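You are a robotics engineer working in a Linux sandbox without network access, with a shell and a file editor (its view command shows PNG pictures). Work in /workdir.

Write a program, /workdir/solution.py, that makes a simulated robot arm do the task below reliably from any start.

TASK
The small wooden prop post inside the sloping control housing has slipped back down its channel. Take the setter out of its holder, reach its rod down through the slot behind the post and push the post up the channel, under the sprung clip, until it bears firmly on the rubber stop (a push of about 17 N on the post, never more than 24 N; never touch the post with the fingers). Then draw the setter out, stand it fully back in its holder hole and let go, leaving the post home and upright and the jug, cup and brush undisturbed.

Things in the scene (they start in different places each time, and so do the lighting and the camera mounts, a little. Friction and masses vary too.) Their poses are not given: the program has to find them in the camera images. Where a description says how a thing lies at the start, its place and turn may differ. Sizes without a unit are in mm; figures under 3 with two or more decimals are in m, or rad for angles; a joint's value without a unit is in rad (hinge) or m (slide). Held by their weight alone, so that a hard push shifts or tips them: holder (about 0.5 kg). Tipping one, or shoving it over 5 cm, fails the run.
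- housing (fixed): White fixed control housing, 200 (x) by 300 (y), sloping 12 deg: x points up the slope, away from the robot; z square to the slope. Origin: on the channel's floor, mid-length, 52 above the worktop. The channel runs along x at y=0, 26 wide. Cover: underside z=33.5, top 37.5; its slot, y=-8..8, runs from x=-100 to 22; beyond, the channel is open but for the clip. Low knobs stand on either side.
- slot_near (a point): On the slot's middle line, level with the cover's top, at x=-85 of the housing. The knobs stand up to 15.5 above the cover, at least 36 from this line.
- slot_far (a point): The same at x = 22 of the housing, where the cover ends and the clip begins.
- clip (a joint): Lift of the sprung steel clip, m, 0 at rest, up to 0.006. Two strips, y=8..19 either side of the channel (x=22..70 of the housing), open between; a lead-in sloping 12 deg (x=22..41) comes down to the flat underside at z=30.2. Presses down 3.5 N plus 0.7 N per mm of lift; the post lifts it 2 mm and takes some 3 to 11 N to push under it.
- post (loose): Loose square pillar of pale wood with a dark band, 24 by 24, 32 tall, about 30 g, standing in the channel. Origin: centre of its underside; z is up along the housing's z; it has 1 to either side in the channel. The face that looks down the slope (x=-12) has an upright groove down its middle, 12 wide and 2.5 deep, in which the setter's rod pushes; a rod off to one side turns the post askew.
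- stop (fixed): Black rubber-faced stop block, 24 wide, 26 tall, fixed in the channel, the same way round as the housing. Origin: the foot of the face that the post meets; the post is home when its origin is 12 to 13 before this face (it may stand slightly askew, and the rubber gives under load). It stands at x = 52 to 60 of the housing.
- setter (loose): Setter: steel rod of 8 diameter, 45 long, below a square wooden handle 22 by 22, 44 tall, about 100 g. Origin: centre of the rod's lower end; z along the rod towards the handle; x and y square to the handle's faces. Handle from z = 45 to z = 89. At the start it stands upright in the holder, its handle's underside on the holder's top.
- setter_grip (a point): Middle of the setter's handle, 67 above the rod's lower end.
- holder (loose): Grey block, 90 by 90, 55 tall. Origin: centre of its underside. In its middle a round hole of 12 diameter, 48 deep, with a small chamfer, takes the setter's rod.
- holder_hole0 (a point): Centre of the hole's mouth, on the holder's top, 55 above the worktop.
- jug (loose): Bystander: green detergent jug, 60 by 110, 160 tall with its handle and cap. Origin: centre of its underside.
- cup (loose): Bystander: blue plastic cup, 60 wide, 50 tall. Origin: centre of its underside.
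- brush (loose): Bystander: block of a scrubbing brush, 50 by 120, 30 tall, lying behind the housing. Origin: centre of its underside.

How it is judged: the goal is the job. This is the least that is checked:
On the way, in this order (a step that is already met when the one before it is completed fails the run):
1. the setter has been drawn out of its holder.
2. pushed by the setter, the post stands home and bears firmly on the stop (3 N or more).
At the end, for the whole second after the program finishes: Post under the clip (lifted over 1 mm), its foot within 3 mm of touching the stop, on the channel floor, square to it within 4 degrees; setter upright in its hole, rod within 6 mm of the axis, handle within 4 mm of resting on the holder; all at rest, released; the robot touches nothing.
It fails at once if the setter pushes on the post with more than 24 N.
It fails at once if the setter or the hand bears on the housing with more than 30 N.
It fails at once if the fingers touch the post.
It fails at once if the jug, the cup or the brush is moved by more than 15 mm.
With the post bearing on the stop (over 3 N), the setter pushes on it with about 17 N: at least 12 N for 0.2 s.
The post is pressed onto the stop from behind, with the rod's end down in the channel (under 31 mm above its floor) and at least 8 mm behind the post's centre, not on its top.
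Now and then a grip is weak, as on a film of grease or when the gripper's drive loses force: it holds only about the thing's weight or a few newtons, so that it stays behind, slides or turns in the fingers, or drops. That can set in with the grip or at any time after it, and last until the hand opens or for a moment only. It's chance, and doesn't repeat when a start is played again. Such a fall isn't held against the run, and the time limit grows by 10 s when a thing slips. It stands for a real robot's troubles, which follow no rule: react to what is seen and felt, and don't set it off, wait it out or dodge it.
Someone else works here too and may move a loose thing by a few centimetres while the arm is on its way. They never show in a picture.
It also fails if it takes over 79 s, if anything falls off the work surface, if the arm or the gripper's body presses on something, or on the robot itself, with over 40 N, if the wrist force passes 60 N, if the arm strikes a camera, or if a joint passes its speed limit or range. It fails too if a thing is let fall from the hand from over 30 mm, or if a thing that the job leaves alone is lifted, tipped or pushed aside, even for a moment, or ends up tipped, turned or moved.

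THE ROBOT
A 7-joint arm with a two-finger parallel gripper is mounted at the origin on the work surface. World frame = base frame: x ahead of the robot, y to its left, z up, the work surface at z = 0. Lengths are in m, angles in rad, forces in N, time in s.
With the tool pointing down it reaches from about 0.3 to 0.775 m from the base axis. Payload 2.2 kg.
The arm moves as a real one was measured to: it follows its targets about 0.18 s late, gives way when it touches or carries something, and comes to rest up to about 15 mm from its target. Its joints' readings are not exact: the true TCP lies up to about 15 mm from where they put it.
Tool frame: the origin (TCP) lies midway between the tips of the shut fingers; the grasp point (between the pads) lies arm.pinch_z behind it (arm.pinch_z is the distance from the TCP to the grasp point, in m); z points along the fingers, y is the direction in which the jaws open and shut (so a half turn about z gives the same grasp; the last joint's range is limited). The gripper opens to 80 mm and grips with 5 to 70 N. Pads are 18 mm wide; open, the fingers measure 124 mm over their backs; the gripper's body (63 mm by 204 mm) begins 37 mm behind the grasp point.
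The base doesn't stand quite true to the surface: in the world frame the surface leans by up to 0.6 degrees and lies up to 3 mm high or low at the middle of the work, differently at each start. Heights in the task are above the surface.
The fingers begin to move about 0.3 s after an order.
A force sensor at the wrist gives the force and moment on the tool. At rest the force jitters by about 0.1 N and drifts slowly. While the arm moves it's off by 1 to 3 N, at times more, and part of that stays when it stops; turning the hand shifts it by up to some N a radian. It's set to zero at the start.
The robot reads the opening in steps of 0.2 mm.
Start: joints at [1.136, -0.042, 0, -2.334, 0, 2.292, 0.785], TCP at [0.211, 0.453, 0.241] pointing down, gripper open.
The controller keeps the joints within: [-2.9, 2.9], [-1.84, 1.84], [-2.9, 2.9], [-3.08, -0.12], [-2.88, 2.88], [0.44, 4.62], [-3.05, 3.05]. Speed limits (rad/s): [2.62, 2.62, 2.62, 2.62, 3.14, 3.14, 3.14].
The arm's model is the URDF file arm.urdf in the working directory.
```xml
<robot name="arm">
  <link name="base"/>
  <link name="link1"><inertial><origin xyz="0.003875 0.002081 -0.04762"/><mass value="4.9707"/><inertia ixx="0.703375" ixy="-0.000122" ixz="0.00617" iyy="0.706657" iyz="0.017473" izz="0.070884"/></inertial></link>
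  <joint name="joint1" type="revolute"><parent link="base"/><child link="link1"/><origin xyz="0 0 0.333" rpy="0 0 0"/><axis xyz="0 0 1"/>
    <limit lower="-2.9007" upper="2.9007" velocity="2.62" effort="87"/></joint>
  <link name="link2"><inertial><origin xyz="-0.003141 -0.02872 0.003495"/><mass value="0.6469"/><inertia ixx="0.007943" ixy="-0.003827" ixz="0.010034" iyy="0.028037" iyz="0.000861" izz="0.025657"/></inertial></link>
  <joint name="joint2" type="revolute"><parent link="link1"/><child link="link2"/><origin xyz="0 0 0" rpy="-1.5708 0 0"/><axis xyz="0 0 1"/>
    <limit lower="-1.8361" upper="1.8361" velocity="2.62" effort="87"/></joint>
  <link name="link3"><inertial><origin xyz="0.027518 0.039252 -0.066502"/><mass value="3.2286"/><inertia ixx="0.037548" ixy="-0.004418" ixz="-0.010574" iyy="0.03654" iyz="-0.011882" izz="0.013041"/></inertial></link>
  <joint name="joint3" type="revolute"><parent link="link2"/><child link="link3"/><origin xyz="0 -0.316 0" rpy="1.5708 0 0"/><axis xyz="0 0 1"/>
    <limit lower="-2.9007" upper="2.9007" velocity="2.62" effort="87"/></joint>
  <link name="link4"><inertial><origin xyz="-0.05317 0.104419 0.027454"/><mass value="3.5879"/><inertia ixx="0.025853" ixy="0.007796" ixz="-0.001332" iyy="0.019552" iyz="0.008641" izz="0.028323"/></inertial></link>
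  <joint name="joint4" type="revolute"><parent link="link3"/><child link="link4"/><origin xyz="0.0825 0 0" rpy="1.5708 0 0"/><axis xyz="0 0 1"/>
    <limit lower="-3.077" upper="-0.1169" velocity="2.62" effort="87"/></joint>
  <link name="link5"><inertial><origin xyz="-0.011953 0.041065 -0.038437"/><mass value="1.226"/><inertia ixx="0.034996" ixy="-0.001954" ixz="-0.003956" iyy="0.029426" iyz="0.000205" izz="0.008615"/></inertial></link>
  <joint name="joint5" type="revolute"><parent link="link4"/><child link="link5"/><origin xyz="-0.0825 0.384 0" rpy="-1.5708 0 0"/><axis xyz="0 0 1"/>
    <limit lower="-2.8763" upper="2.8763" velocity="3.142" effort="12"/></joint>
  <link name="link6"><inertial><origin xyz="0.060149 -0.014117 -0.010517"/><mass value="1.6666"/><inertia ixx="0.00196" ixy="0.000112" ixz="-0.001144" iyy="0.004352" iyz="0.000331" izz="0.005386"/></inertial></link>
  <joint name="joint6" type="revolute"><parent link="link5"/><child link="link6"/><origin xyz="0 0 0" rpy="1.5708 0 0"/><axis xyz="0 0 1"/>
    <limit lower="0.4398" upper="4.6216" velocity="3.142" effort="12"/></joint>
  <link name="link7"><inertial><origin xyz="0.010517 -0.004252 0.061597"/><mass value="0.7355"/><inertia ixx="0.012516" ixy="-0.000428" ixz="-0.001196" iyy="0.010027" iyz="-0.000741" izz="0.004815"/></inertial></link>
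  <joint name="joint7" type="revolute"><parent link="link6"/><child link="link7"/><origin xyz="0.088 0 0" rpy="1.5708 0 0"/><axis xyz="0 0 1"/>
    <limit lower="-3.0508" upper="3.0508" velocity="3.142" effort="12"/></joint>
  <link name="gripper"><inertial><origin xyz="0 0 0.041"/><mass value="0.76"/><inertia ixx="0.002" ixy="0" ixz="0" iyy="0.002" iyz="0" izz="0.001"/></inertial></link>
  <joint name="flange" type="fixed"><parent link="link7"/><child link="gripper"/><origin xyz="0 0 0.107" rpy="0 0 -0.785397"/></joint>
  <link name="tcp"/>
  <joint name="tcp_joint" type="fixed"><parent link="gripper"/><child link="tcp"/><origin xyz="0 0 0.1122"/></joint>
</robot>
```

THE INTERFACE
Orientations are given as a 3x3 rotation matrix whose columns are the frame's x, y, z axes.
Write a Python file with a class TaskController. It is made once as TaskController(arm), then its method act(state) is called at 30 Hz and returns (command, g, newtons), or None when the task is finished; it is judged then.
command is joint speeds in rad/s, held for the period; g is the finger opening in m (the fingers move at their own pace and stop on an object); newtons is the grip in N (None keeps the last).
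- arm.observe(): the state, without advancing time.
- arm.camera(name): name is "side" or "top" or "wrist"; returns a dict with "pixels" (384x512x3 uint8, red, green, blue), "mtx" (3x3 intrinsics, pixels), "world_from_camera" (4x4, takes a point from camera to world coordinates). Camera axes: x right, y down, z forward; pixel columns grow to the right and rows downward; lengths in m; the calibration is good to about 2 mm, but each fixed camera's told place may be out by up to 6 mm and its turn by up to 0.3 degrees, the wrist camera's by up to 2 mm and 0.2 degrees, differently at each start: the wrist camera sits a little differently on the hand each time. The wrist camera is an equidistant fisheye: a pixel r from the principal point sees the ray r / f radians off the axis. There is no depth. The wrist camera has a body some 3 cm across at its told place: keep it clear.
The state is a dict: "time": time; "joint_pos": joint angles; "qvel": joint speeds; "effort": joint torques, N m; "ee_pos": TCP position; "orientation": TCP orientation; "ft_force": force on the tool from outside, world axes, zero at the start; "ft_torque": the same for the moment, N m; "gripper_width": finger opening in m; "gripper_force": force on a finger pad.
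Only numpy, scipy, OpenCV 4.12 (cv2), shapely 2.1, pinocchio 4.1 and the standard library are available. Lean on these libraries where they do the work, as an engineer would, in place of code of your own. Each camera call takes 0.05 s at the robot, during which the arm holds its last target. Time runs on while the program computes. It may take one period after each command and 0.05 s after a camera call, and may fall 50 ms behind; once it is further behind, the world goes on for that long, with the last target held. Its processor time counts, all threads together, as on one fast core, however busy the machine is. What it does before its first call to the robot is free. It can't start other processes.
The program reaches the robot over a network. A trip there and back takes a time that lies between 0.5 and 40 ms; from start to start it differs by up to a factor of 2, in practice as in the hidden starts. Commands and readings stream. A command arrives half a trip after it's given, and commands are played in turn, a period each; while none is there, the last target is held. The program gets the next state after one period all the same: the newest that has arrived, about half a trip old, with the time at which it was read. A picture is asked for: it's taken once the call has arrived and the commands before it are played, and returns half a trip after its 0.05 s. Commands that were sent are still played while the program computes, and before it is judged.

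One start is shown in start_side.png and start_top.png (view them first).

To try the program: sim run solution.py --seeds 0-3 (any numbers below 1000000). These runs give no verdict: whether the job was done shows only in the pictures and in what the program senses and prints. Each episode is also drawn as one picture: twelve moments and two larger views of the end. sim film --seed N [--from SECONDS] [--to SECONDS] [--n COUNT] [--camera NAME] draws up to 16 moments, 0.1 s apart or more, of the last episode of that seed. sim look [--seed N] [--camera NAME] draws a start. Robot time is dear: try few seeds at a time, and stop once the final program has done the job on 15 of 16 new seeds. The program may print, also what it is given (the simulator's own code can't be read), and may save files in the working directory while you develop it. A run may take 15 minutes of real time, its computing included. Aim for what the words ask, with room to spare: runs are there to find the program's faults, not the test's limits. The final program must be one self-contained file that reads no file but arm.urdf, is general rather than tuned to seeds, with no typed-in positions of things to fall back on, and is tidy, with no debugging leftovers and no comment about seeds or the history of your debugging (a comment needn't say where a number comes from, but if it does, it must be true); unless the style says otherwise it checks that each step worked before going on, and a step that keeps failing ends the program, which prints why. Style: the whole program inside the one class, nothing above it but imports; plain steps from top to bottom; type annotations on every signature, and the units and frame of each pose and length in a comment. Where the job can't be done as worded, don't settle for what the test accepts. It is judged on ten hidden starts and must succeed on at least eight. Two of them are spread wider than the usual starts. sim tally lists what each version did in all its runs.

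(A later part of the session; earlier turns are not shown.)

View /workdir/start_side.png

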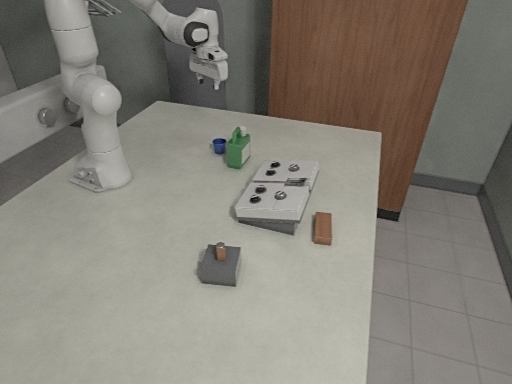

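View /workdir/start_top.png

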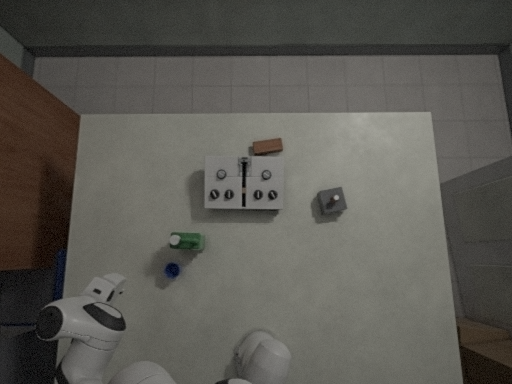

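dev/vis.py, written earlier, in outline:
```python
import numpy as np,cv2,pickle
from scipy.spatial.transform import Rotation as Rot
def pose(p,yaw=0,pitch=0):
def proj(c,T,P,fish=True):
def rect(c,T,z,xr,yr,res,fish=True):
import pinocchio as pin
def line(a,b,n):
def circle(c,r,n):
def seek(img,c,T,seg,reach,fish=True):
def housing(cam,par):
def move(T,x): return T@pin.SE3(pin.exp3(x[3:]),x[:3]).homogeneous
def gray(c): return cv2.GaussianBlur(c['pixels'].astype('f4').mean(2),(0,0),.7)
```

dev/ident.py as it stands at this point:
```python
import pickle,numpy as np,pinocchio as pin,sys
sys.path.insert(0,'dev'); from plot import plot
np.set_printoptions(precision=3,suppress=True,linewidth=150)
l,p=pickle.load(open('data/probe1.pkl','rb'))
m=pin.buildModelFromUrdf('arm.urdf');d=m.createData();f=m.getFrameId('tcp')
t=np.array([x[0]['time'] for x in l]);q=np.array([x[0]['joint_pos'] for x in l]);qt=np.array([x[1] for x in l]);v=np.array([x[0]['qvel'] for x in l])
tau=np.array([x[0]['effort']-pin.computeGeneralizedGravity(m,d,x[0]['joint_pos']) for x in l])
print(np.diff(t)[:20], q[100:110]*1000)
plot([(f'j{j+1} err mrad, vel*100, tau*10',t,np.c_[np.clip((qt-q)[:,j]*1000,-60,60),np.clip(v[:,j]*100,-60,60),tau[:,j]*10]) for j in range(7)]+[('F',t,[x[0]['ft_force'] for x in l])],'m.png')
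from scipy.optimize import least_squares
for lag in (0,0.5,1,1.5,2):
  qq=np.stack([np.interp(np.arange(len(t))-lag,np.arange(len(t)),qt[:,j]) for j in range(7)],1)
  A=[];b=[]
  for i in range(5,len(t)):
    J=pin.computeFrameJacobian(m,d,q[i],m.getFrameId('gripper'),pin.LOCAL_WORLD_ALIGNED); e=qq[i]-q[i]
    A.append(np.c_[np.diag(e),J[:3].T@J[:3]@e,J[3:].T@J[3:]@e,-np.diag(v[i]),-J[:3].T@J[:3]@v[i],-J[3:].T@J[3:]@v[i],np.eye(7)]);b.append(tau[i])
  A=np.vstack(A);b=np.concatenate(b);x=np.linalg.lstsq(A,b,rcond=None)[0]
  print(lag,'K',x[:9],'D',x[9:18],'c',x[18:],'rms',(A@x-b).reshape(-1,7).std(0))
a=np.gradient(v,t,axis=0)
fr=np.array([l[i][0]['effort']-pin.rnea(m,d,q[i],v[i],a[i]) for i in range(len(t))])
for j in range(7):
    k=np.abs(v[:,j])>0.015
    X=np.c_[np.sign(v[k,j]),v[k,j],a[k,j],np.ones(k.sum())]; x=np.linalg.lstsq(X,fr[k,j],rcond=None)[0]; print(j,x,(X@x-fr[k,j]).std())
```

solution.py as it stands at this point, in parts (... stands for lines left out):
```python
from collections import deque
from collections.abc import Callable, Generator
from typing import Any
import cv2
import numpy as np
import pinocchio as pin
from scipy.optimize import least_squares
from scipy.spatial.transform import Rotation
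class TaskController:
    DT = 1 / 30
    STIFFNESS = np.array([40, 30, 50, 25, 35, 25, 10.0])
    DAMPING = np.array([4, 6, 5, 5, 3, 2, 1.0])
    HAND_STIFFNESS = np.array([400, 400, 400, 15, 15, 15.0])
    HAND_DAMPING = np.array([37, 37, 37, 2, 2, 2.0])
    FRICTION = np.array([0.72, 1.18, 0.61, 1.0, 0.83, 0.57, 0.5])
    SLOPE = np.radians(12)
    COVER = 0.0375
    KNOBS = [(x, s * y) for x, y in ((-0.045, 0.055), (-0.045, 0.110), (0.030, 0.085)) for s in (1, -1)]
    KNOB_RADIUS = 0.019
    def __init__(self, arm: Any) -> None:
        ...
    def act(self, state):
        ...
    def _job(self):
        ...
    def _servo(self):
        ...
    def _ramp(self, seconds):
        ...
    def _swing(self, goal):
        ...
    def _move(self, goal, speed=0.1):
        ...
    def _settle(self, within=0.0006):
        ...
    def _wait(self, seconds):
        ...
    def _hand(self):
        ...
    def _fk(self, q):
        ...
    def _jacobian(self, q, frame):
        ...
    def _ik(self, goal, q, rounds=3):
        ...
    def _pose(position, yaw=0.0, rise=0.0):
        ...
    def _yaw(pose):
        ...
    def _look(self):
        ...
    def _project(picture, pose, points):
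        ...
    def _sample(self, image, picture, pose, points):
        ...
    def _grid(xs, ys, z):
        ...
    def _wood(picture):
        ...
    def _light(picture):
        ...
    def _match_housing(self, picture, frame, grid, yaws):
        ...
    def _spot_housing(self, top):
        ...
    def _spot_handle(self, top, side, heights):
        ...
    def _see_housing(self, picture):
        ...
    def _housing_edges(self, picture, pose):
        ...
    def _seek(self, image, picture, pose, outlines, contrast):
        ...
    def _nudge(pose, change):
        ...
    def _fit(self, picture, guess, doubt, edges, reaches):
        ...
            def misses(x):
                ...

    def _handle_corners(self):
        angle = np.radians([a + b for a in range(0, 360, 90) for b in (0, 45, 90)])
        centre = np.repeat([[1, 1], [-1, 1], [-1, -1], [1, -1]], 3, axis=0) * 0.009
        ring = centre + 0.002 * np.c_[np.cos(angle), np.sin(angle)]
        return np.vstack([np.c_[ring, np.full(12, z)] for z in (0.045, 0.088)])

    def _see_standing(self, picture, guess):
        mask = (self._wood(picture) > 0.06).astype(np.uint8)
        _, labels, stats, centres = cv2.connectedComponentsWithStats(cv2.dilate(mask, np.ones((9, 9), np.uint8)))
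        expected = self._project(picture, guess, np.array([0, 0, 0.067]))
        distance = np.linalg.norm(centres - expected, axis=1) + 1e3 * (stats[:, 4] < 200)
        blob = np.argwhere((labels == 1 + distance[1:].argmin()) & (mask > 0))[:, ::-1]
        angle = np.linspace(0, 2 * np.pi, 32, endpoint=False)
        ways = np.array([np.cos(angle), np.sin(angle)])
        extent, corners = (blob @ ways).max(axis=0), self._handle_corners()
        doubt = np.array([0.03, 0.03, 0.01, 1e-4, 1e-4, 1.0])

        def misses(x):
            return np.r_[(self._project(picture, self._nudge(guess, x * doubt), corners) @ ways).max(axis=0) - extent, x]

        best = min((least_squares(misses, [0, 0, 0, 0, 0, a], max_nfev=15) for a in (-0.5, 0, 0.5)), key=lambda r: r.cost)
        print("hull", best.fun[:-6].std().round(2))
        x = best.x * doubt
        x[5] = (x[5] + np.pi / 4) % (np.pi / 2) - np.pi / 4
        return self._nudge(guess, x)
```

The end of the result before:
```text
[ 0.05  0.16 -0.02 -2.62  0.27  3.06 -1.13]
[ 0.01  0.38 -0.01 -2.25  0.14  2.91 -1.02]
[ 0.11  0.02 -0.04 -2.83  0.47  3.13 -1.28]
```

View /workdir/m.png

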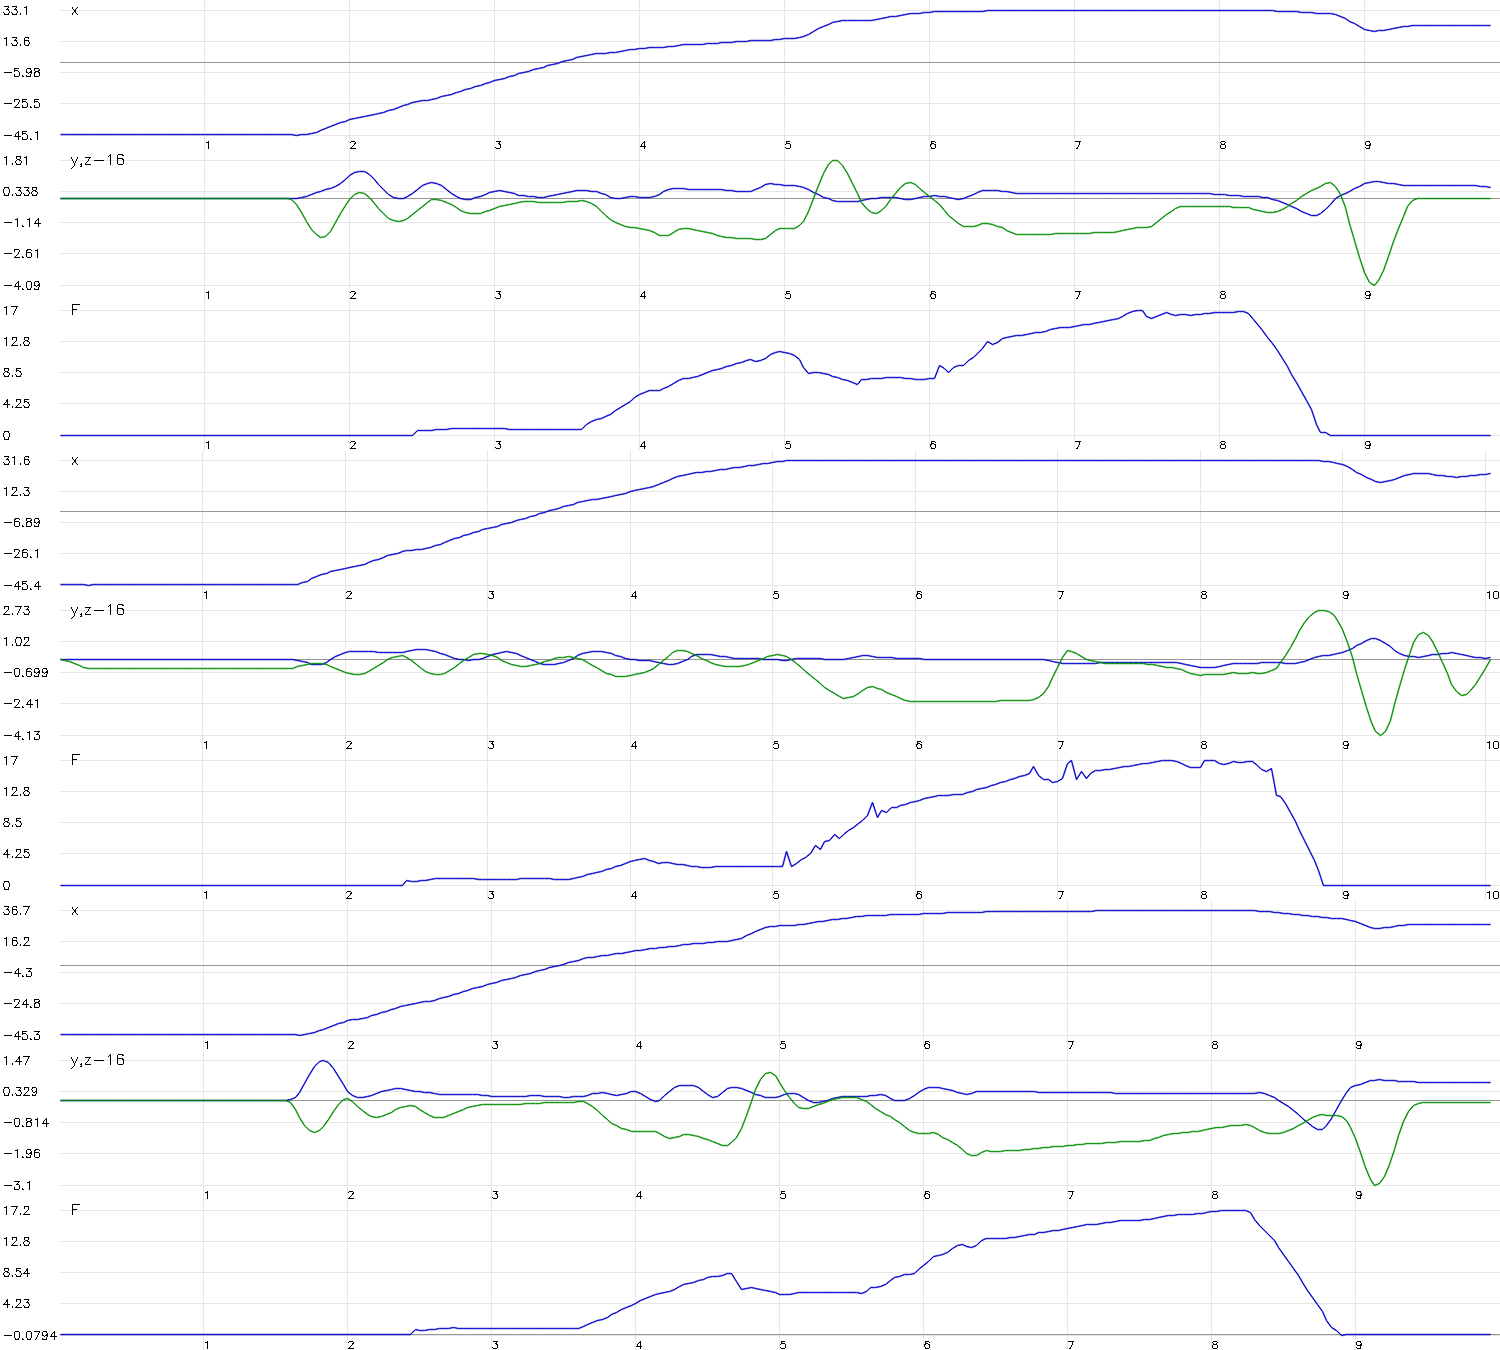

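```bash
cd /workdir; python3 - <<'E'
s=open('solution.py').read()
a=s.index("    def _see_standing")
s=s[:a]+'''    def _see_holder(self, picture, guess):
        """guess: frame at the hole's mouth"""
        steps = np.arange(-64, 65) * 0.002
        shade = np.log(self._sample(self._light(picture), picture, guess, self._grid(steps, steps, 0.0)) + 3)
        best = (0.0, 0.0, 0.0, 0.0)
        for yaw in np.arange(-45, 45, 3):
            turned = cv2.warpAffine(shade, cv2.getRotationMatrix2D((64, 64), -float(yaw), 1), (129, 129), borderMode=cv2.BORDER_REPLICATE)
            score = 1.0
            for axis, box in ((0, (41, 1)), (1, (1, 41))):
                slope = np.roll(turned, -1, axis) - np.roll(turned, 1, axis)
                for side in (1, -1):
                    edge = np.maximum(side * slope, -0.3 * side * slope).clip(0, 0.3)
                    edge = cv2.dilate(cv2.blur(edge, box), np.ones((3, 3), np.uint8))
                    score = score * np.roll(edge, -side * 22, axis)[24:-24, 24:-24]
            score = cv2.blur(score, (3, 3))
            i, j = np.unravel_index(score.argmax(), score.shape)
            best = max(best, (score[i, j] ** 0.25, np.radians(yaw), steps[i + 24], steps[j + 24]))
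        score, yaw, x, y = best
        guess = guess @ self._pose([0, 0, 0], yaw) @ self._pose([x, y, 0])
        pose, share = self._fit(picture, guess, np.array([0.005, 0.005, 0.015, 0.005, 0.005, 0.05]), self._holder_edges, (6, 3, 2))
        print("holder", np.round(best, 3), pose[:3, 3].round(4), round(share, 2))
        return pose

    def _holder_edges(self, picture, pose):
        eye = np.linalg.solve(pose, picture["world_from_camera"])[:3, 3]
        corners = 0.045 * np.array([[1, 1, 0], [-1, 1, 0], [-1, -1, 0], [1, -1, 0], [1, 1, 0]])
        outlines = [np.linspace(a, b, 25)[1:-1] for a, b in zip(corners, corners[1:])]
        return self._seek(self._light(picture), picture, pose, outlines, 1.0)

    def _handle_extent(self, picture, pose, ways):
        mask = (self._wood(picture) > 0.065).astype(np.uint8)
        _, labels, stats, centres = cv2.connectedComponentsWithStats(mask)
        expected = self._project(picture, pose, np.array([0, 0, 0.067]))
        distance = np.linalg.norm(centres - expected, axis=1) + 1e3 * (stats[:, 4] < 60)
        blob = np.argwhere(labels == 1 + distance[1:].argmin())[:, ::-1]
        return (blob @ ways).max(axis=0)

    def _see_standing(self, picture, hole, yaw):
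        guess = self._pose(hole[:3, 3] - [0, 0, 0.045], yaw)
        foot, head = self._project(picture, guess, np.array([[0, 0, 0.045], [0, 0, 0.089]]))
        angle = np.arctan2(*(foot - head)[::-1]) + np.linspace(-1.7, 1.7, 25)
        ways = np.array([np.cos(angle), np.sin(angle)])
        extent, corners = self._handle_extent(picture, guess, ways), self._handle_corners()
        doubt = np.array([0.002, 0.002, 0.0005, 1e-4, 1e-4, 1.0])

        def misses(x):
            return np.r_[(self._project(picture, self._nudge(guess, x * doubt), corners) @ ways).max(axis=0) - extent, x]

        best = min((least_squares(misses, [0, 0, 0, 0, 0, a], max_nfev=15) for a in (-0.5, 0, 0.5)), key=lambda r: r.cost)
        x = best.x * doubt
        x[5] = (x[5] + np.pi / 4) % (np.pi / 2) - np.pi / 4
        print("hull", best.fun[:-6].mean().round(2), best.fun[:-6].std().round(2), x.round(4))
        return self._nudge(guess, x)
'''
open('solution.py','w').write(s)
E
cat > dev/t_holder.py <<'E'
import sys,time;sys.path.insert(0,'dev');sys.path.insert(0,'.')
from vis import *;from solution import TaskController as B
class A: pinch_z=.0088
c=B(A);l,p=pickle.load(open('data/probe1.pkl','rb'));P=[x[2]['wrist'] for x in p[:3]]
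l,p=pickle.load(open('data/run_24222.pkl','rb'));p=[x for x in p if x['name']=='wrist'];P+=[p[i] for i in(1,3,4,6,7,19,20,22,25)];o=[]
for x in P:
    x=dict(x,fisheye=True);t=time.time();H=c._see_holder(x,c._pose([.42,.29,.055]));t1=time.time();S=c._see_standing(x,H,0);print(round(t1-t,3),round(time.time()-t1,3))
    im=cv2.resize(x['pixels'][...,::-1],None,fx=1.5,fy=1.5,interpolation=cv2.INTER_CUBIC);c.reach=2
    for u in c._project(x,H,c._holder_edges(x,H)[0]): cv2.circle(im,tuple(np.round(u*1.5+.25).astype(int)),0,(0,255,0))
    cv2.polylines(im,[cv2.convexHull(np.round(c._project(x,S,c._handle_corners())*1.5+.25).astype('i4'))],True,(255,255,0))
    o.append(im[60:520,170:620])
cv2.imwrite('m.png',np.vstack([np.hstack(o[i:i+4]) for i in range(0,12,4)]))
E
python3 dev/t_holder.py
```

View /workdir/m.png

```text
holder [ 0.233 -0.105  0.024 -0.01 ] [0.4426 0.2763 0.0687] 0.88
hull 0.68 1.68 [-0.0004  0.0016 -0.0003 -0.      0.     -0.2934]
0.118 0.067
holder [ 0.208 -0.105  0.02  -0.01 ] [0.4406 0.277  0.0682] 0.91
hull 0.45 1.16 [ 0.0002  0.0006 -0.0003 -0.      0.     -0.1072]
0.094 0.052
holder [ 0.176  0.    -0.08   0.068] [0.3479 0.3544 0.0642] 0.34
hull -0.46 2.14 [ 0.0894 -0.0751 -0.0023 -0.      0.     -0.1952]
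0.103 0.099
holder [ 0.216 -0.105  0.026 -0.016] [0.4459 0.2745 0.07  ] 0.99
hull 0.24 1.23 [-0.0017 -0.0015 -0.0001 -0.     -0.     -0.0852]
0.111 0.063
holder [ 0.152  0.209 -0.014 -0.056] [0.4178 0.2311 0.0519] 0.31
hull -0.81 1.33 [ 0.0254  0.0373 -0.0003 -0.      0.      0.0164]
0.119 0.1
holder [ 0.243  0.209  0.016 -0.052] [0.4461 0.2444 0.0576] 0.31
hull -0.96 1.99 [-0.0023  0.0273  0.0018 -0.     -0.      0.0848]
0.121 0.077
holder [ 0.169 -0.471  0.004 -0.012] [0.4192 0.2814 0.0675] 0.97
hull 0.1 0.89 [ 0.      0.0003 -0.0002 -0.     -0.     -0.0273]
0.117 0.069
holder [ 0.206 -0.419  0.006 -0.012] [0.421  0.2801 0.0684] 1.0
hull 0.09 0.52 [ 0.0001  0.0003 -0.0001 -0.     -0.     -0.0138]
0.106 0.063
holder [ 0.206 -0.419  0.006 -0.012] [0.4211 0.2801 0.0685] 0.99
hull 0.18 0.54 [-0.0001  0.0001 -0.0001 -0.     -0.     -0.0037]
0.116 0.062
holder [ 0.186 -0.419  0.004 -0.012] [0.4196 0.2811 0.0678] 1.0
hull 0.08 0.72 [ 0.0001  0.0004 -0.0001 -0.     -0.     -0.0276]
0.113 0.056
holder [ 0.155 -0.419 -0.038 -0.008] [0.3818 0.2947 0.0493] 0.42
hull -0.93 1.41 [ 0.0357 -0.0184  0.0019  0.      0.     -0.0164]
0.101 0.091
holder [ 0.163 -0.471 -0.066 -0.002] [0.3598 0.317  0.0535] 0.34
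hull -0.88 0.72 [ 0.0831 -0.0346  0.0023 -0.      0.      0.2972]
0.109 0.101
```

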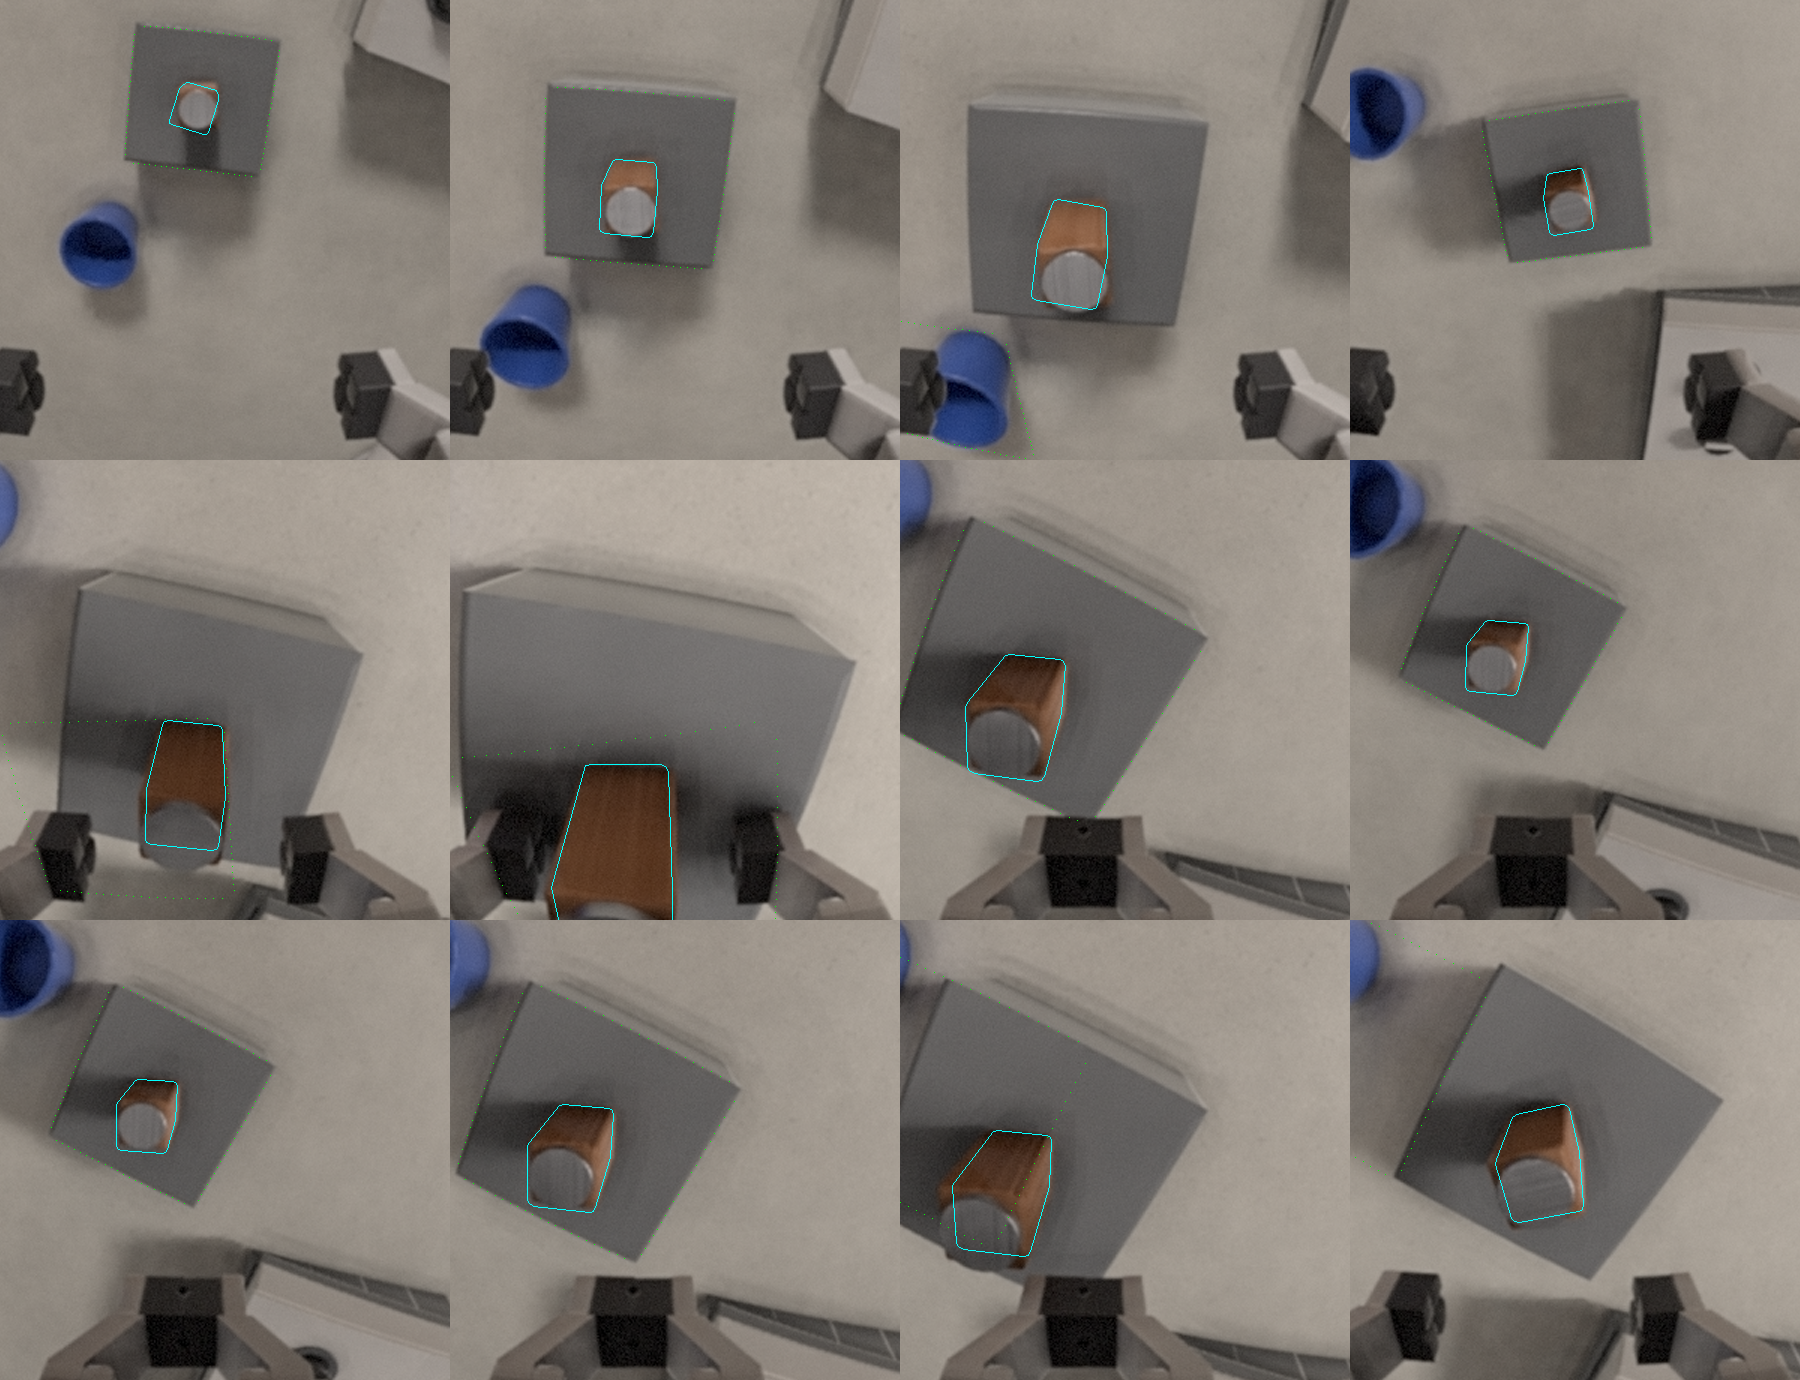

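```bash
cd /workdir; python3 - <<'E'
s=open('solution.py').read()
a=s.index("    def _see_holder")
s=s[:a]+'''    def _see_holder(self, picture, centres):
        eye, shade = picture["world_from_camera"][:3, 3], np.log(self._light(picture) + 3)
        yaws = np.radians(np.arange(-45, 45, 3))
        sides = np.exp(1j * (yaws[:, None] + np.arange(4) * np.pi / 2))[..., None, None]
        marks = sides * (np.array([0.0415, 0.0485])[:, None] + 1j * np.linspace(-0.036, 0.036, 9))
        marks = np.stack([marks.real, marks.imag, 0 * marks.real], axis=-1).reshape(len(yaws), -1, 3)
        best = (-np.inf, None)
        for centre in centres:
            for rise in np.arange(-0.024, 0.025, 0.006):
                mouth = centre + (eye - centre) * rise / (eye - centre)[2]
                levels = self._sample(shade, picture, self._pose(mouth), marks).reshape(len(yaws), 4, 2, -1)
                scores = (levels[:, :, 1] - levels[:, :, 0]).clip(-0.2, 0.5).mean(axis=(1, 2))
                if scores.max() > best[0]:
                    best = (scores.max(), self._pose(mouth, yaws[scores.argmax()]))
        pose, share = self._fit(picture, best[1], np.array([0.005, 0.005, 0.01, 0.005, 0.005, 0.05]), self._holder_edges, (8, 4, 2))
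        print("holder", round(best[0], 2), best[1][:3, 3].round(4), pose[:3, 3].round(4), round(self._yaw(pose), 3), round(share, 2))
        return pose

    def _holder_edges(self, picture, pose):
        corners = 0.045 * np.array([[1, 1, 0], [-1, 1, 0], [-1, -1, 0], [1, -1, 0], [1, 1, 0]])
        outlines = [np.linspace(a, b, 25)[1:-1] for a, b in zip(corners, corners[1:])]
        return self._seek(self._light(picture), picture, pose, outlines, 1.0)

    def _handle_edges(self, picture, pose):
        corners = self._handle_corners()
        pixels = self._project(picture, pose, corners)
        hull = cv2.convexHull(pixels.astype(np.float32), clockwise=True, returnPoints=False).ravel()
        outlines = [np.linspace(corners[a], corners[b], int(np.linalg.norm(corners[a] - corners[b]) / 0.002) + 1)
                    for a, b in zip(hull, np.roll(hull, -1)) if np.linalg.norm(corners[a] - corners[b]) > 0.01]
        rgb = cv2.GaussianBlur(picture["pixels"].astype(np.float32), (0, 0), 0.7)
        return self._seek(rgb[..., 2] - rgb[..., 0], picture, pose, outlines, 3.0)

    def _handle_blob(self, picture, pose):
        mask = (self._wood(picture) > 0.06).astype(np.uint8)
        _, labels, stats, centres = cv2.connectedComponentsWithStats(mask)
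        expected = self._project(picture, pose, np.array([0, 0, 0.067]))
        distance = np.linalg.norm(centres - expected, axis=1) + 1e3 * (stats[:, 4] < 60)
        return np.argwhere(labels == 1 + distance[1:].argmin())[:, ::-1]

    def _see_standing(self, picture, hole, yaw):
        guess = self._pose(hole[:3, 3] - [0, 0, 0.045], yaw)
        blob, corners = self._handle_blob(picture, guess), self._handle_corners()
        doubt = np.array([0.05, 0.05, 1e-4, 1e-4, 1e-4, 1.0])
        angle = np.linspace(0, 2 * np.pi, 32, endpoint=False)
        ways = np.array([np.cos(angle), np.sin(angle)])
        foot, head = self._project(picture, guess, np.array([[0, 0, 0.045], [0, 0, 0.089]]))
        ways = ways[:, (foot - head) @ ways > -0.1 * np.linalg.norm(foot - head)]
        extent = (blob @ ways).max(axis=0)

        def misses(x):
            return np.r_[(self._project(picture, self._nudge(guess, x * doubt), corners) @ ways).max(axis=0) - extent, x]

        best = min((least_squares(misses, [0, 0, 0, 0, 0, a], max_nfev=10) for a in (-0.4, 0.4)), key=lambda r: r.cost)
        rough = self._nudge(guess, best.x * doubt)
        hole = self._see_holder(picture, [rough[:3, 3] + [0, 0, 0.045]])
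        guess = self._pose(hole[:3, 3] - [0, 0, 0.045], self._yaw(rough))
        pose, share = self._fit(picture, guess, np.array([0.002, 0.002, 0.0003, 0.003, 0.003, 0.3]), self._handle_edges, (6, 4, 2))
        print("handle", round(self._yaw(rough), 3), round(self._yaw(pose), 3), (pose[:3, 3] - guess[:3, 3]).round(4), round(share, 2))
        return hole, self._pose(pose[:3, 3], yaw + (self._yaw(pose) - yaw + np.pi / 4) % (np.pi / 2) - np.pi / 4)
'''
open('solution.py','w').write(s)
s=open('dev/t_holder.py').read()
s=s.replace("H=c._see_holder(x,c._pose([.42,.29,.055]));t1=time.time();S=c._see_standing(x,H,0)","t1=time.time();H,S=c._see_standing(x,c._pose([.42,.29,.055]),0)")
open('dev/t_holder.py','w').write(s)
E
python3 dev/t_holder.py
```

View /workdir/m.png

```text
holder 0.46 [0.4442 0.2769 0.079 ] [0.4426 0.2763 0.0687] -0.103 0.89
handle -0.227 0.069 [ 0.0024 -0.0003 -0.    ] 0.78
0.0 0.183
holder 0.42 [0.4434 0.2769 0.073 ] [0.4406 0.277  0.0683] -0.1 0.91
handle -0.053 0.072 [0.0007 0.0003 0.    ] 0.78
0.0 0.166
holder 0.45 [0.4405 0.2775 0.067 ] [0.4393 0.2775 0.0679] -0.1 0.97
handle 0.035 0.04 [ 0.0002  0.0008 -0.0001] 0.77
0.0 0.166
holder 0.42 [0.444  0.2752 0.073 ] [0.4459 0.2745 0.0701] -0.104 0.98
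handle -0.367 -0.48 [-0.0043 -0.0009  0.0001] 0.47
0.0 0.158
holder 0.36 [0.4432 0.2766 0.067 ] [0.4437 0.277  0.068 ] -0.099 0.8
handle -0.008 0.043 [0.0018 0.0008 0.0009] 0.68
0.0 0.162
holder 0.34 [0.4449 0.2818 0.073 ] [0.4456 0.279  0.0675] -0.095 0.52
handle 0.028 0.2 [ 0.0009 -0.0008 -0.0007] 0.51
0.0 0.189
holder 0.38 [0.4191 0.2807 0.061 ] [0.4192 0.2814 0.0675] -0.402 0.97
handle 0.021 -0.019 [ 0.0015 -0.0011 -0.0002] 0.79
0.0 0.153
holder 0.4 [0.4223 0.2826 0.073 ] [0.421  0.2801 0.0684] -0.404 1.0
handle 0.028 -0.024 [ 0.0013 -0.001  -0.0001] 0.82
0.0 0.113
holder 0.41 [0.4223 0.2824 0.073 ] [0.4211 0.2801 0.0686] -0.404 0.99
handle 0.018 -0.021 [ 0.0014 -0.0012 -0.0001] 0.81
0.0 0.131
holder 0.39 [0.4214 0.2845 0.073 ] [0.4196 0.2811 0.0678] -0.402 1.0
handle 0.005 -0.023 [ 0.0014 -0.0014 -0.0002] 0.82
0.0 0.166
holder 0.34 [0.421  0.2859 0.073 ] [0.4188 0.2816 0.0674] -0.401 0.84
handle 0.011 -0.005 [ 0.0013 -0.0019 -0.0017] 0.78
0.0 0.184
holder 0.47 [0.4433 0.2868 0.067 ] [0.4444 0.2854 0.0681] -0.453 1.0
handle 0.32 0.339 [ 0.0001 -0.0003 -0.0009] 0.82
0.0 0.153
```

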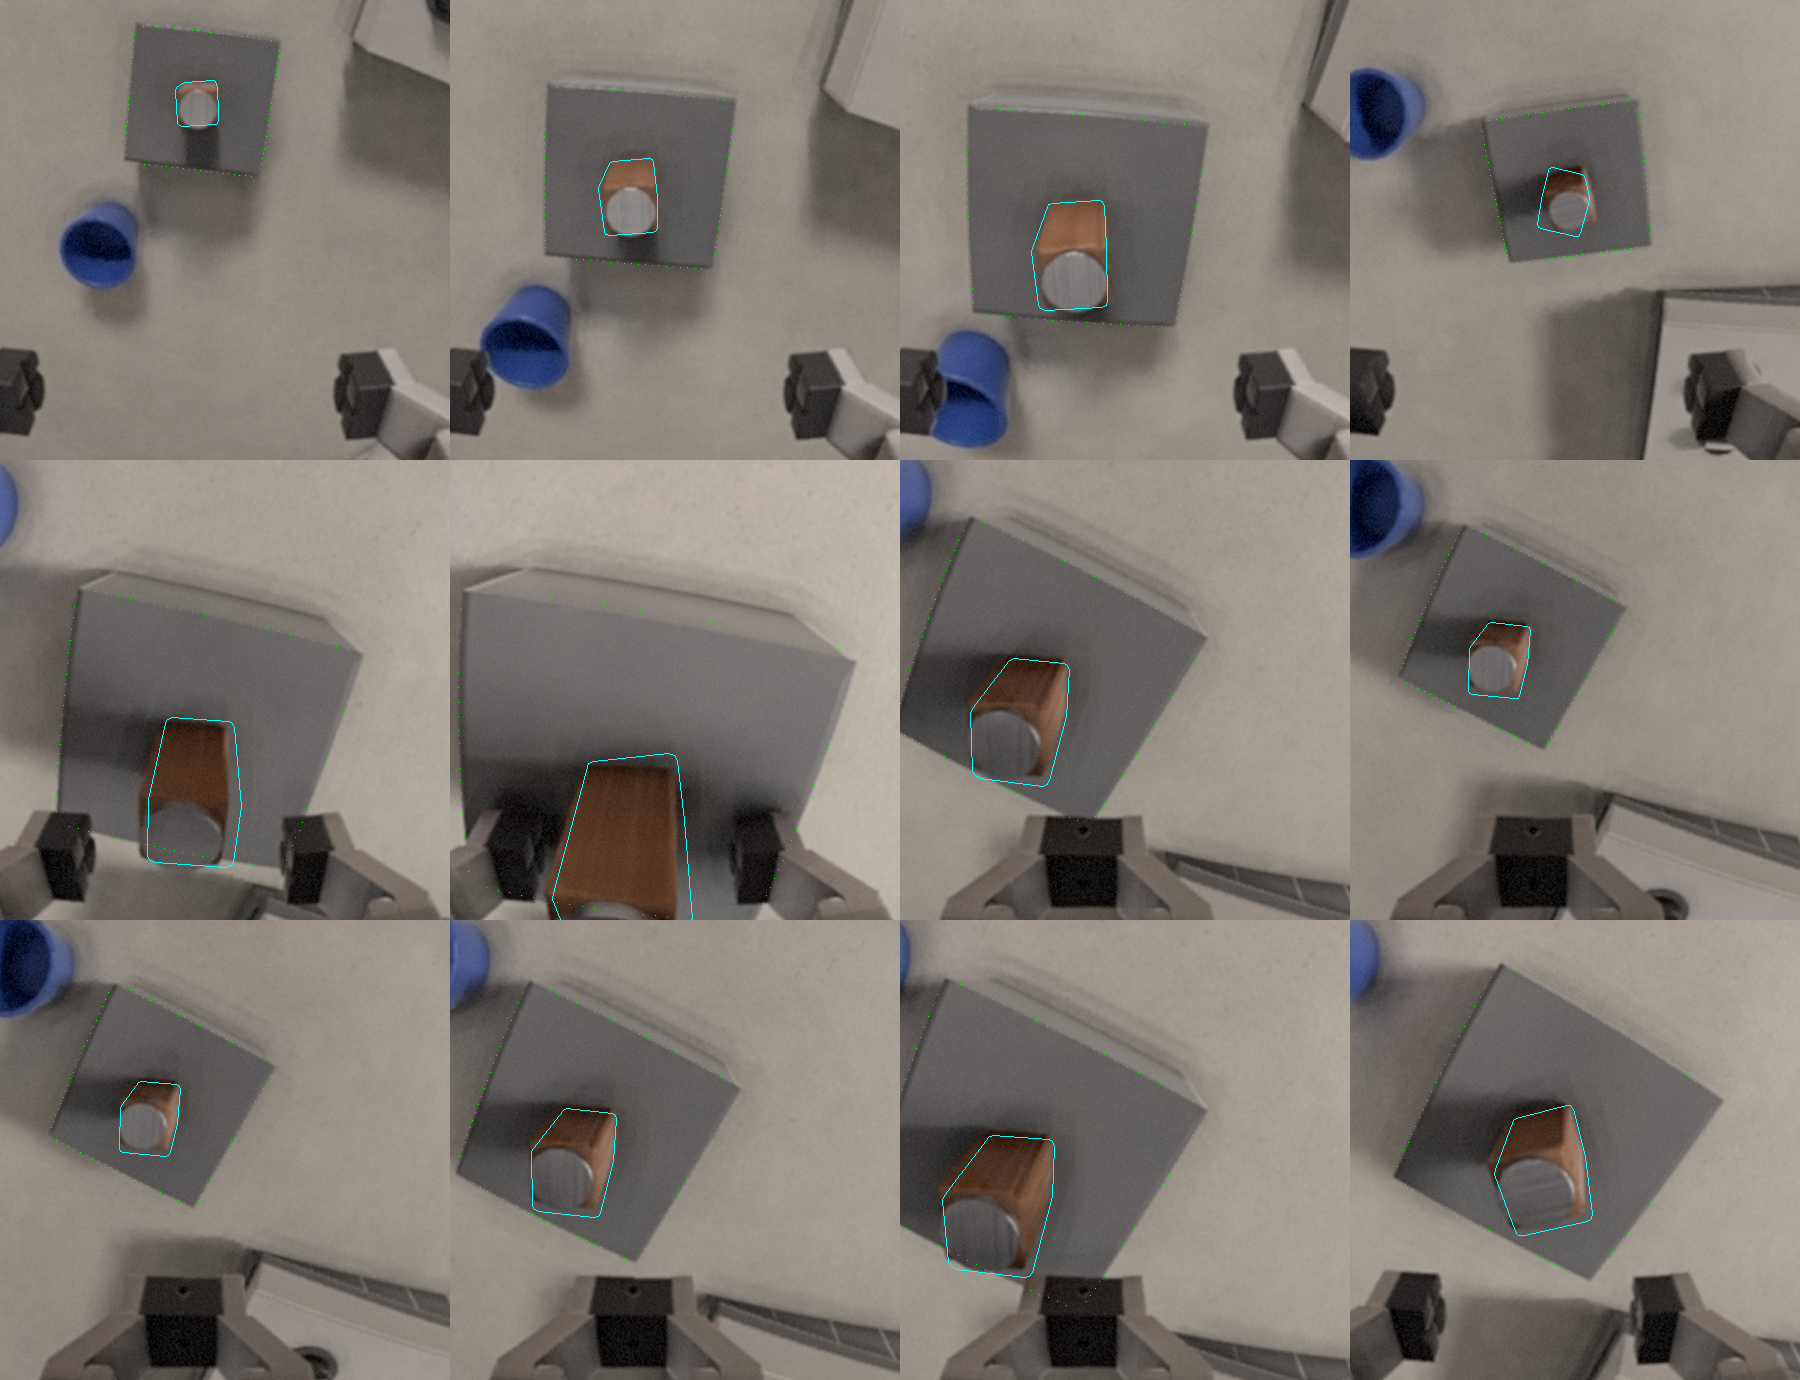

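```bash
cd /workdir; python3 - <<'E'
import cv2,numpy as np
p=np.array([[0,0],[10,0],[10,10],[0,10]],'f4')
for c in(True,False):print(c,cv2.convexHull(p,clockwise=c,returnPoints=False).ravel(),cv2.convexHull(p,None,c,False).ravel())
E
sed -i 's/clockwise=True, returnPoints/clockwise=False, returnPoints/' solution.py; python3 dev/t_holder.py | grep handle;  sed -i 's/clockwise=False, returnPoints/clockwise=True, returnPoints/' solution.py
python3 - <<'E'
import sys;sys.path.insert(0,'dev')
from vis import *
l,p=pickle.load(open('data/run_24222.pkl','rb'));p=[x for x in p if x['name']=='wrist']
np.set_printoptions(linewidth=220)
print(p[4]['pixels'][265:270,205:292:2].mean(0).round().astype(int).T)
E
```

```text
True [3 2 1 0] [3 2 1 0]
False [0 1 2 3] [0 1 2 3]
handle -0.227 -0.767 [-0.0102 -0.0073  0.    ] 0.31
handle -0.053 0.251 [ 0.      0.0038 -0.    ] 0.06
handle 0.035 -0.595 [-0.0005 -0.0014 -0.    ] 0.01
handle -0.367 -0.287 [-0.0008  0.0022 -0.    ] 0.19
handle -0.008 -0.54 [ 0.0002 -0.0001  0.    ] 0.03
handle 0.028 0.028 [0. 0. 0.] 0.0
handle 0.021 0.021 [0. 0. 0.] 0.0
handle 0.028 -0.296 [-0.0016  0.0004 -0.    ] 0.05
handle 0.018 -0.262 [-0.0016  0.0004 -0.    ] 0.05
handle 0.005 0.034 [-0.0035  0.0003  0.    ] 0.14
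handle 0.011 0.011 [0. 0. 0.] 0.0
handle 0.32 0.263 [ 0.002  -0.0005  0.    ] 0.03
[[81 79 79 77 77 80 81 76 77 79 75 78 78 78 77 79 82 80 75 72 74 78 73 74 72 69 71 76 89 76 42 42 41 43 45 46 47 50 55 60 58 58 57 62]
 [51 49 49 47 48 51 52 47 47 49 45 49 48 48 47 49 52 49 45 43 45 49 44 45 43 40 42 47 61 57 32 37 37 40 42 43 44 47 52 57 55 55 54 59]
 [32 31 31 30 30 32 33 28 29 31 27 31 31 31 30 32 35 32 28 25 27 31 26 27 25 23 25 29 46 46 27 35 36 38 40 42 42 45 50 55 53 53 53 57]]
```

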